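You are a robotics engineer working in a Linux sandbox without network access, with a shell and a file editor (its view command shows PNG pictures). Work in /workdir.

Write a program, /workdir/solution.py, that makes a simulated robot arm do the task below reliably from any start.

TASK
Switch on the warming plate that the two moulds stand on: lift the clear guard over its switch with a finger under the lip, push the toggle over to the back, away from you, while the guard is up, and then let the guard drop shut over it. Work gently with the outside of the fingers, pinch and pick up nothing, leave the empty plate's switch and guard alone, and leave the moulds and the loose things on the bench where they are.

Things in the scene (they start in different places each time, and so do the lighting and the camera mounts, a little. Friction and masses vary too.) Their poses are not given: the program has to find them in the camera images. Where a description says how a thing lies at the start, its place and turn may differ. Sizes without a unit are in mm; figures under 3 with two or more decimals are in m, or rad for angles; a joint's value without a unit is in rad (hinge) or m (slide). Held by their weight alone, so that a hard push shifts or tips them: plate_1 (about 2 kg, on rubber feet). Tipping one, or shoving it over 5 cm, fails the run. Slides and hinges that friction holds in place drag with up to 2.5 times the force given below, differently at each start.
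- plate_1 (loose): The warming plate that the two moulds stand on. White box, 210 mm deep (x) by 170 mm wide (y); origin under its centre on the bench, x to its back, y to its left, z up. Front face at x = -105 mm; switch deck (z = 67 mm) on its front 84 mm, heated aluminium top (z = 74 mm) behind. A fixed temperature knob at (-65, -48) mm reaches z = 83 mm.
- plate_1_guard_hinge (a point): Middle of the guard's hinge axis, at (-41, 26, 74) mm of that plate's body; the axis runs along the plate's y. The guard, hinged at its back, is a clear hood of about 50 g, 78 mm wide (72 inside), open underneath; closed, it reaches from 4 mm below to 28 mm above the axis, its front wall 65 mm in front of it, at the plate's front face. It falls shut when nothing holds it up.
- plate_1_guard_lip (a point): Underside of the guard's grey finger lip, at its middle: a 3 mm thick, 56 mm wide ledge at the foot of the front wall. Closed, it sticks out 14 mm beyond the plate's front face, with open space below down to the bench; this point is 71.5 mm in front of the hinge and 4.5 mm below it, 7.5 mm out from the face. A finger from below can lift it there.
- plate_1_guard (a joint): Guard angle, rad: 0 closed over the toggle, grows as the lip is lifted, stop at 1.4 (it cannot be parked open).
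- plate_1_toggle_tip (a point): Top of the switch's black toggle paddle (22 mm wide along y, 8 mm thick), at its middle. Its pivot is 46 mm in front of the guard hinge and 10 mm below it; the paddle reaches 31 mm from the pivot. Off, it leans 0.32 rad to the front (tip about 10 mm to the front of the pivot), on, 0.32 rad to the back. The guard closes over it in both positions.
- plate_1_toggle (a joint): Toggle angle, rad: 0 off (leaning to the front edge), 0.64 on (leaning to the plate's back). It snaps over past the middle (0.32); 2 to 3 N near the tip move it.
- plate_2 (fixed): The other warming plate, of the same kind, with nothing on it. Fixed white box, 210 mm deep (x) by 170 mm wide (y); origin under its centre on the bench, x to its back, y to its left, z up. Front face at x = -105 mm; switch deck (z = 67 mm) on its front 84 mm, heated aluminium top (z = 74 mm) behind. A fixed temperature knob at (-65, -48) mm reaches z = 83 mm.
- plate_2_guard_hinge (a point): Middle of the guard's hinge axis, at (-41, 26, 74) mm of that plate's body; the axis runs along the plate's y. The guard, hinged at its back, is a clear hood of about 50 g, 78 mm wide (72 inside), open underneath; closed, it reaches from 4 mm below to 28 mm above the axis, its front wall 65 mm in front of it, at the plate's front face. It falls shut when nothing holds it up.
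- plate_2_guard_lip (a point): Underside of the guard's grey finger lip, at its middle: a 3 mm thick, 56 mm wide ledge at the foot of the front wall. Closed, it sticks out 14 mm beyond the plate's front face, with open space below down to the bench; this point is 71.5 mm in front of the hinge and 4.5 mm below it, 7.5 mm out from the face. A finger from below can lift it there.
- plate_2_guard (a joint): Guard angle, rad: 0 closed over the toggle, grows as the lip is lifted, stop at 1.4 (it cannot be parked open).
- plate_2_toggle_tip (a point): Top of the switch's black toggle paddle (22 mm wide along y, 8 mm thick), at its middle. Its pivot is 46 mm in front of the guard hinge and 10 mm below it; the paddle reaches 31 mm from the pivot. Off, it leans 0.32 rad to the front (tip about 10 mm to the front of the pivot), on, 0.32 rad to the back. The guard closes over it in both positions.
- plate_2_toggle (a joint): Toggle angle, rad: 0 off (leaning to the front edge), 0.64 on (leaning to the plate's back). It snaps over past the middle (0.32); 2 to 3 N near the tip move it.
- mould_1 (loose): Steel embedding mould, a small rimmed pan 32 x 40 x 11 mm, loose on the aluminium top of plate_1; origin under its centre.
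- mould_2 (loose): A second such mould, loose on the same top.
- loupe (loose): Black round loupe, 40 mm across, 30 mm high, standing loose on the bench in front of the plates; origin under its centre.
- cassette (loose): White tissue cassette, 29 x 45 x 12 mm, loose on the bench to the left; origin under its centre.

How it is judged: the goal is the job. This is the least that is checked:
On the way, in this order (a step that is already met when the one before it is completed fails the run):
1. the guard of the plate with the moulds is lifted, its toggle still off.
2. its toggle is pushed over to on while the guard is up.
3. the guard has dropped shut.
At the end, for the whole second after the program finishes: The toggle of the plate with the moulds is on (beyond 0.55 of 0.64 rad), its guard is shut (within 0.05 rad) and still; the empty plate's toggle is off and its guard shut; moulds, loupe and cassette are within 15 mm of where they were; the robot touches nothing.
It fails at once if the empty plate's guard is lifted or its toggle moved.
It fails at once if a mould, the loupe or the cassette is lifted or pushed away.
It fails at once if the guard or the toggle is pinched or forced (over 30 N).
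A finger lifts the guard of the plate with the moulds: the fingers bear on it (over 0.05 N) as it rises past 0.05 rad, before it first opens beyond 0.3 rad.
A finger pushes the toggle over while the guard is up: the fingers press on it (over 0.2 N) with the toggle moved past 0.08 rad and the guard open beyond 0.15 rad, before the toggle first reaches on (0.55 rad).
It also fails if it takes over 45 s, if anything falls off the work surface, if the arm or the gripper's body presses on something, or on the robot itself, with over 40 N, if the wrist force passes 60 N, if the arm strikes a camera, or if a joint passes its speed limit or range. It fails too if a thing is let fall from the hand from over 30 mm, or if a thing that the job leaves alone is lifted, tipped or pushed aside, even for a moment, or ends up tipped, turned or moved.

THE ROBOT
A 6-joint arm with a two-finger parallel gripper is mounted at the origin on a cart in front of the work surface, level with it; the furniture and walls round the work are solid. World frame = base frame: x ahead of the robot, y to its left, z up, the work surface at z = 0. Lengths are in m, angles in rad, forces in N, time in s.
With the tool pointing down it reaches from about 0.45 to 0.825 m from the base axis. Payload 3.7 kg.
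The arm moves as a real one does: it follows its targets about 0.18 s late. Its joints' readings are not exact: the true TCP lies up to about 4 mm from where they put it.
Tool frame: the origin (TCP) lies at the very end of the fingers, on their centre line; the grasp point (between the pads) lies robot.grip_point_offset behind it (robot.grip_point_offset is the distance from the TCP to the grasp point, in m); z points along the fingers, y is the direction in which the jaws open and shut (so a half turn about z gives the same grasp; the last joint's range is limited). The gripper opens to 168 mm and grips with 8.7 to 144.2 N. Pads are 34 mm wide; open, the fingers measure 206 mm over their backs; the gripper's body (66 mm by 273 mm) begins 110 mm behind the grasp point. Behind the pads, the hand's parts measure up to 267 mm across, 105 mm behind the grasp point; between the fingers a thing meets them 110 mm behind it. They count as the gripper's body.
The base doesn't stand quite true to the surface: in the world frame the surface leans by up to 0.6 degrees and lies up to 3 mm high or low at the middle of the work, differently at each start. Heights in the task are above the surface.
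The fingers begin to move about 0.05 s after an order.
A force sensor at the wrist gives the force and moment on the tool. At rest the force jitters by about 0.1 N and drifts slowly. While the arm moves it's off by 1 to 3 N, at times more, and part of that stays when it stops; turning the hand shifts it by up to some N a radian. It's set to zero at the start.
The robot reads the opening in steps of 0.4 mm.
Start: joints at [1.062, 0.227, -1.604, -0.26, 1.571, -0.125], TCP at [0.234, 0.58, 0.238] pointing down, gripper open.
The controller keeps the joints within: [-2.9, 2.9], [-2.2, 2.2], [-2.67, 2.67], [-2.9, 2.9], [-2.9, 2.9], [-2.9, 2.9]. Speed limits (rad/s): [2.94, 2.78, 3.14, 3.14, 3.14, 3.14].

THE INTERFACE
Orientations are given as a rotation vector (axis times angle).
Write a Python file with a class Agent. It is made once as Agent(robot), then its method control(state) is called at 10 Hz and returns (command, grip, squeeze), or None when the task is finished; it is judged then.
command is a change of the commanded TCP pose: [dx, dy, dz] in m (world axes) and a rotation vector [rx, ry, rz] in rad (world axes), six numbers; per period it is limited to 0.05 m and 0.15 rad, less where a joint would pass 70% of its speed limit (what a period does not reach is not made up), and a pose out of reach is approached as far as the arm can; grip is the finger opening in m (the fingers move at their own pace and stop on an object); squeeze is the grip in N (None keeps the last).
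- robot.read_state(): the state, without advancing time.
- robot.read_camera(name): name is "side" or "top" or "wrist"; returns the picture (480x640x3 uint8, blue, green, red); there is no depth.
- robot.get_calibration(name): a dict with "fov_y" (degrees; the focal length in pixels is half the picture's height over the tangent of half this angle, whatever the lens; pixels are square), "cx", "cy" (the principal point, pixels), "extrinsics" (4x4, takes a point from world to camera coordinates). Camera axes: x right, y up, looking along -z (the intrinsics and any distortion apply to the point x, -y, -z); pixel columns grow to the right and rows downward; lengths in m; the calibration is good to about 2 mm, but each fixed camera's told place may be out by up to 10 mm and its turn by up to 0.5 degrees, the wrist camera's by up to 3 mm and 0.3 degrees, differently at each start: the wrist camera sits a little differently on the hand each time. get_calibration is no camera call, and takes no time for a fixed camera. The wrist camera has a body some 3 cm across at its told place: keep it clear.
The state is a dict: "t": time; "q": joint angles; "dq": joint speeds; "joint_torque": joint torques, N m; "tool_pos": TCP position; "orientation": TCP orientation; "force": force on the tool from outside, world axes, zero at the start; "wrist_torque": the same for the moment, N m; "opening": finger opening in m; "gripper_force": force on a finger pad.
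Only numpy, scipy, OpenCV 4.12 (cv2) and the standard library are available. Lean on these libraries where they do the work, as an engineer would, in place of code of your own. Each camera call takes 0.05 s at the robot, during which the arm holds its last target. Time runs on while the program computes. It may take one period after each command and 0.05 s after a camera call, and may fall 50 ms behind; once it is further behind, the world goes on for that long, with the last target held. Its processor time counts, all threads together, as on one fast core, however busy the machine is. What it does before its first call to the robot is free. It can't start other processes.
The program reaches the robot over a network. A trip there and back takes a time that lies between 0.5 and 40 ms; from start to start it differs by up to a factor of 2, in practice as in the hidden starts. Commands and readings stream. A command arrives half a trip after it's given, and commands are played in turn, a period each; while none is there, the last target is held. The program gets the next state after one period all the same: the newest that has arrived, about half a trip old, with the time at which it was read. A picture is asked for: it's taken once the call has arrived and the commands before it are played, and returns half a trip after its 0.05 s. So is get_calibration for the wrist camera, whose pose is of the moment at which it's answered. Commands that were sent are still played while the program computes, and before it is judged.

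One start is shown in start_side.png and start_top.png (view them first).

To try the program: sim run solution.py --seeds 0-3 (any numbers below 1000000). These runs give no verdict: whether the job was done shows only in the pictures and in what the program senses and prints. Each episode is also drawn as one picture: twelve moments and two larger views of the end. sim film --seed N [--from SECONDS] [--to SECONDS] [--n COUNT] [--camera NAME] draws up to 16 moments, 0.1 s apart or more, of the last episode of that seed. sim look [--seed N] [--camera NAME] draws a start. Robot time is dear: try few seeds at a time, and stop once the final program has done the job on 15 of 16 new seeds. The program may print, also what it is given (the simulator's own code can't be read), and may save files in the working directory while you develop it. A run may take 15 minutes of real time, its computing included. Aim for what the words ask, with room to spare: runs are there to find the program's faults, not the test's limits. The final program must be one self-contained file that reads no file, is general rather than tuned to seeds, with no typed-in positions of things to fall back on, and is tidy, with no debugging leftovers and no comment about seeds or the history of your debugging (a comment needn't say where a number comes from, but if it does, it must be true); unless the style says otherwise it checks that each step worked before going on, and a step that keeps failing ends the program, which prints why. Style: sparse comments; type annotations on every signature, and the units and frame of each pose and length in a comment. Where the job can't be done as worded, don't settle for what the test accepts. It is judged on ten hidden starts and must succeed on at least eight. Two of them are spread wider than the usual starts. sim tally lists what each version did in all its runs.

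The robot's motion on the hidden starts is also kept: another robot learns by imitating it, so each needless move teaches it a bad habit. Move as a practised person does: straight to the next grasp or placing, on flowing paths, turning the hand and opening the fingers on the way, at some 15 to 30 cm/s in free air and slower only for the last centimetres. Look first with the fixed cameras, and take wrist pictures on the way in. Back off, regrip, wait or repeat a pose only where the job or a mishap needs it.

View /workdir/start_side.png

View /workdir/start_top.png

```bash
cd /workdir; ls -la; sim --help; sim run --help; sim look --help; sim film --help; nproc; python3 --version
```

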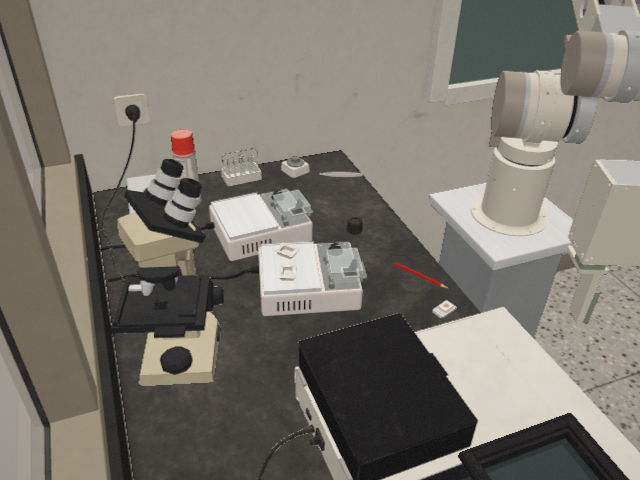

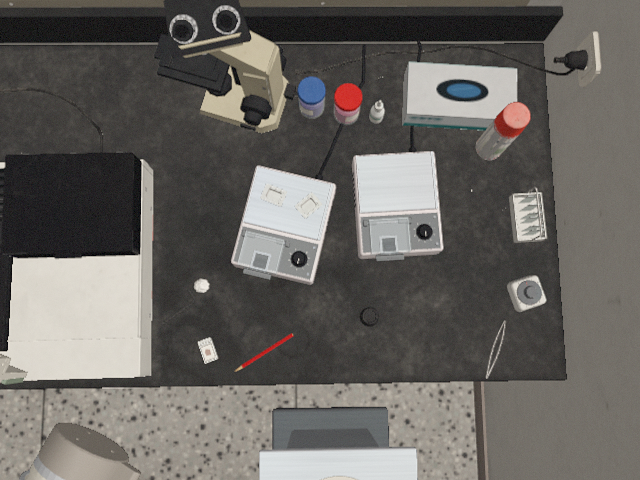

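```text
total 940
drwxr-xr-x  3 agent agent   4096 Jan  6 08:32 .
drwxr-xr-x 23 root  root    4096 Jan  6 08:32 ..
drwxr-xr-x  2 agent agent   4096 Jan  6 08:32 pics
-rw-r--r--  1 agent agent 431698 Jan  1  1970 start_side.png
-rw-r--r--  1 agent agent 514208 Jan  1  1970 start_top.png
usage: sim [-h] {run,look,film,tally} ...

positional arguments:
  {run,look,film,tally}

options:
  -h, --help            show this help message and exit
usage: sim run [-h] [--seeds SEEDS] [--film] program

positional arguments:
  program

options:
  -h, --help     show this help message and exit
  --seeds SEEDS
  --film
usage: sim look [-h] [--seed SEED] [--camera CAMERA]

options:
  -h, --help       show this help message and exit
  --seed SEED
  --camera CAMERA
usage: sim film [-h] [--seed SEED] [--from START] [--to STOP] [--n N]
                [--camera CAMERA]

options:
  -h, --help       show this help message and exit
  --seed SEED
  --from START
  --to STOP
  --n N
  --camera CAMERA
4
Python 3.13.15
```

```bash
cd /workdir; for s in 0 1 2 3 4 5; do sim look --seed $s --camera top; done; sim look --seed 0 --camera wrist;sim look --seed 0; ls pics; sim tally
```

```text
picture: /workdir/pics/look_1.png
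picture: /workdir/pics/look_2.png
picture: /workdir/pics/look_3.png
picture: /workdir/pics/look_4.png
picture: /workdir/pics/look_5.png
picture: /workdir/pics/look_6.png
picture: /workdir/pics/look_7.png
picture: /workdir/pics/look_8.png
look_1.png
look_2.png
look_3.png
look_4.png
look_5.png
look_6.png
look_7.png
look_8.png
no runs yet
```

```bash
cd /workdir; python3 -c "
import cv2,numpy as np
im=[cv2.imread(f'pics/look_{i}.png') for i in range(1,9)]
print([i.shape for i in im])
cv2.imwrite('m.png',np.vstack([np.hstack(im[0:3]),np.hstack(im[3:6])]))"
```

View /workdir/m.png

View /workdir/pics/look_7.png

View /workdir/pics/look_8.png

```text
[(480, 640, 3), (480, 640, 3), (480, 640, 3), (480, 640, 3), (480, 640, 3), (480, 640, 3), (480, 640, 3), (480, 640, 3)]
```

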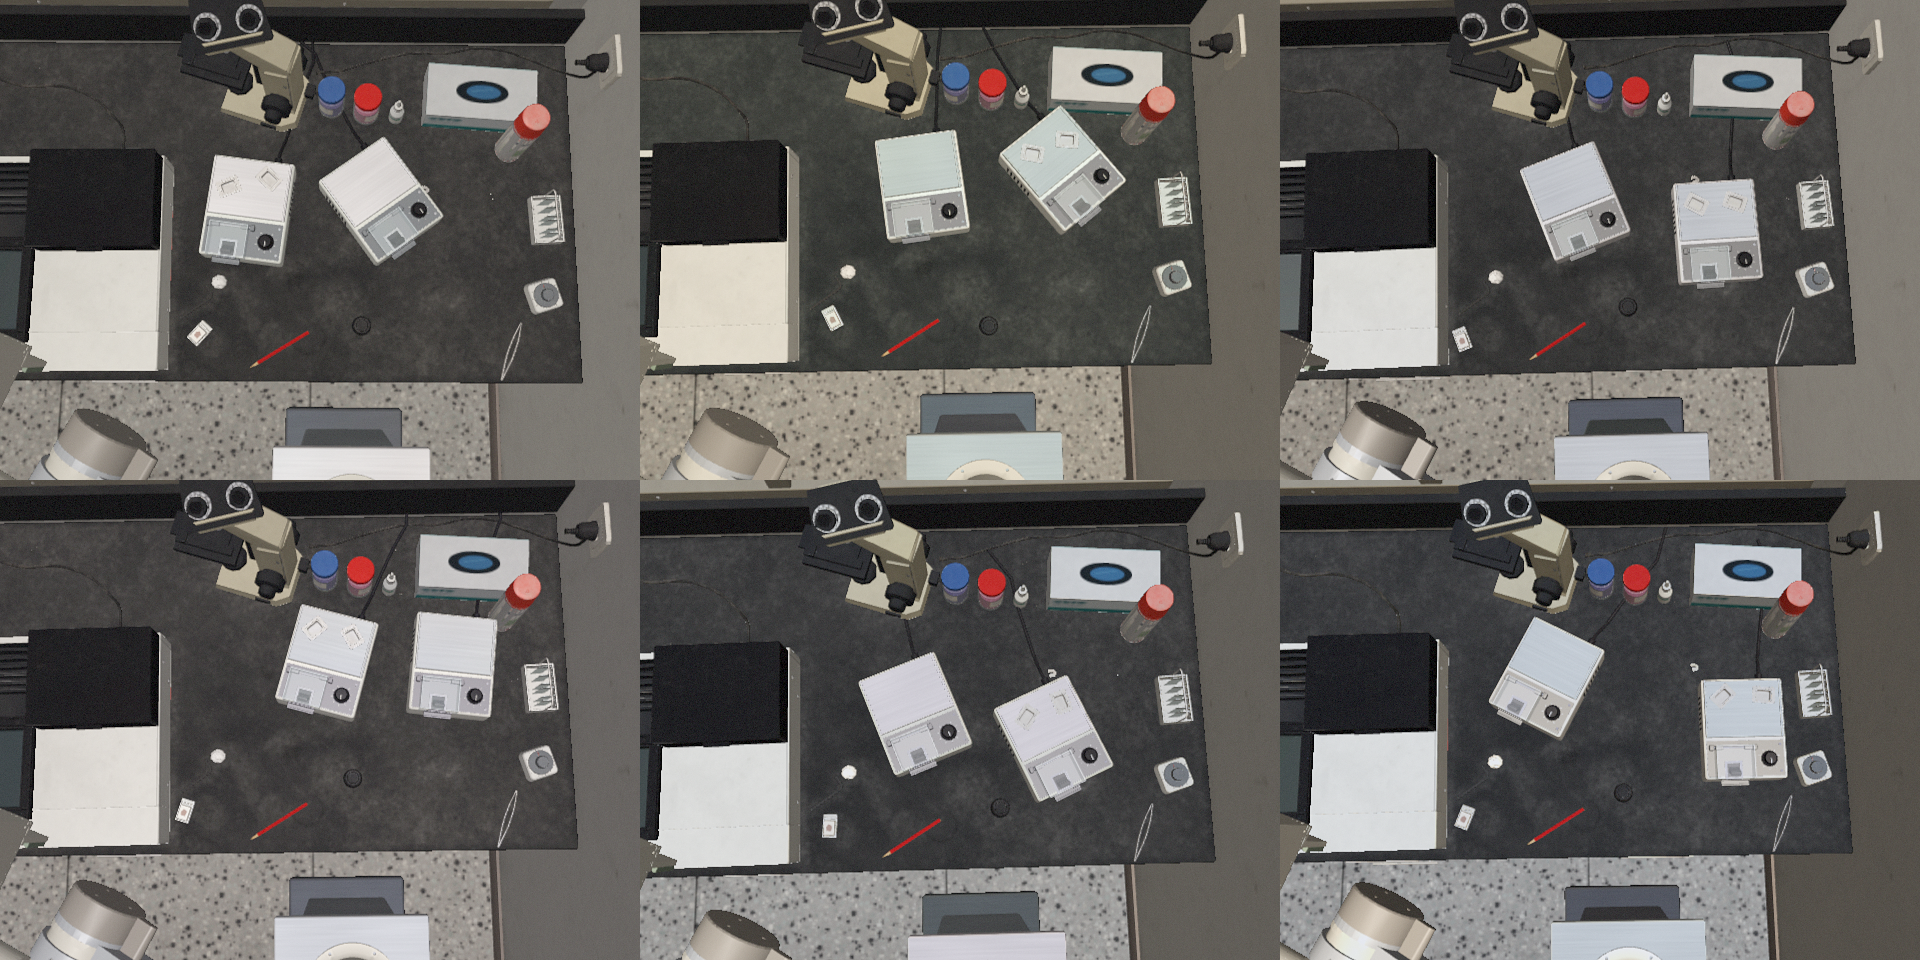

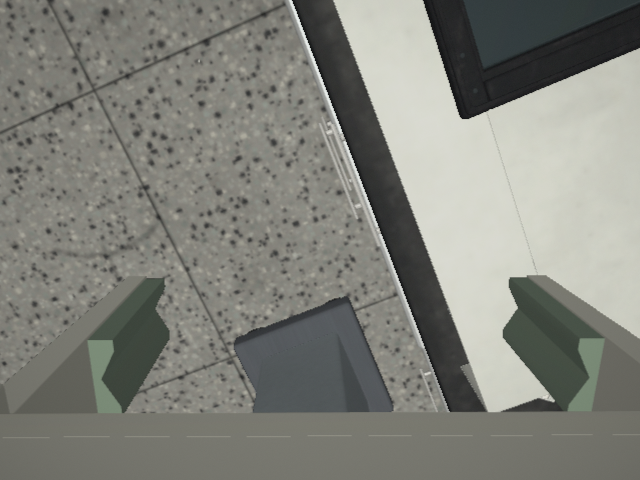

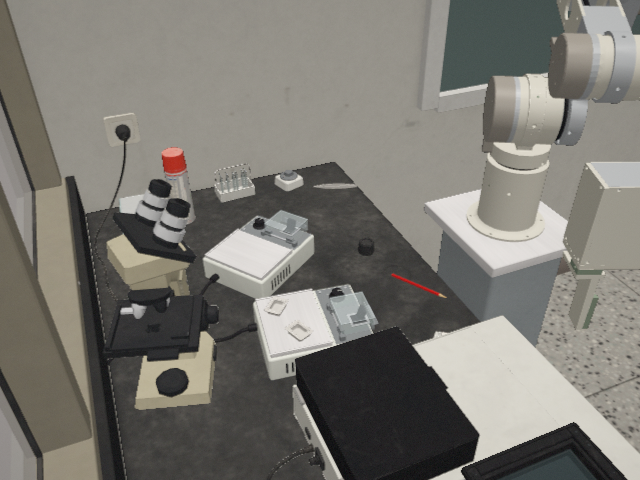

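```bash
cd /workdir; mkdir -p data; cat > probe0.py <<'E'
import numpy as np, cv2, pickle, time
class Agent:
    def __init__(s, robot): s.r=robot
    def control(s, st):
        d={'st':st,'off':s.r.grip_point_offset}
        for c in ('top','side','wrist'):
            d[c]=(s.r.read_camera(c), s.r.get_calibration(c))
        pickle.dump(d,open(f'/workdir/data/p0_{time.time_ns()}.pkl','wb'))
        np.set_printoptions(precision=4,suppress=True)
        print(st,d['off'],[d[c][1] for c in ('top','side','wrist')], [a for a in dir(s.r) if a[0]!='_'])
        return None
E
sim run probe0.py --seeds 0; ls data
```

```text
seed 0: ran (1.52 s)
  peaks (forces smoothed over 0.04 s; joint_speed as a share of its limit): {'wrist_N': 0.03, 'joint_speed': 0.0}
  printed:
    {'t': 0.0, 'q': array([ 1.0619,  0.2272, -1.6042, -0.2595,  1.5708, -0.1251]), 'dq': array([ 0.0006, -0.0004, -0.0013, -0.0008, -0.0008,  0.    ]), 'joint_torque': array([ -0.061 , -44.987 ,  37.0126,  -8.8113,  -0.0252,   0.0112]), 'tool_pos': array([0.2339, 0.5794, 0.238 ]), 'orientation': array([ 2.6039,  1.7567, -0.0016]), 'force': array([0., 0., 0.]), 'wrist_torque': array([-0.0001, -0.0008,  0.0005]), 'gripper_force': 0.0, 'opening': 0.167926} 0.0115 [{'fov_y': 40.122302443971456, 'cx': 330.68197401339376, 'cy': 246.13094032292943, 'extrinsics': array([[-0.0002, -1.    , -0.0037,  0.0439],
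           [ 0.9877, -0.0008,  0.1563, -0.5618],
           [-0.1563, -0.0036,  0.9877, -1.3142],
           [ 0.    ,  0.    ,  0.    ,  1.    ]])}, {'fov_y': 44.48805584367731, 'cx': 317.18255803123765, 'cy': 241.35779774349703, 'extrinsics': array([[-0.9272,  0.3746, -0.0042,  0.4892],
           [-0.2258, -0.5499,  0.8041,  0.0601],
           [ 0.2989,  0.7465,  0.5945, -1.5463],
           [ 0.    ,  0.    ,  0.    ,  1.    ]])}, {'fov_y': 53.41835162618089, 'cx': 312.1377961311533, 'cy': 242.6887350529398, 'extrinsics': array([[ 0.9275, -0.3738, -0.    ,  0.0112],
           [ 0.3591,  0.891 , -0.278 , -0.5645],
           [ 0.1039,  0.2578,  0.9606, -0.64  ],
           [ 0.    ,  0.    ,  0.    ,  1.    ]])}] ['IKError', 'get_calibration', 'grip_point_offset', 'read_camera', 'read_state']
1 run
p0_1799224490709121027.pkl
```

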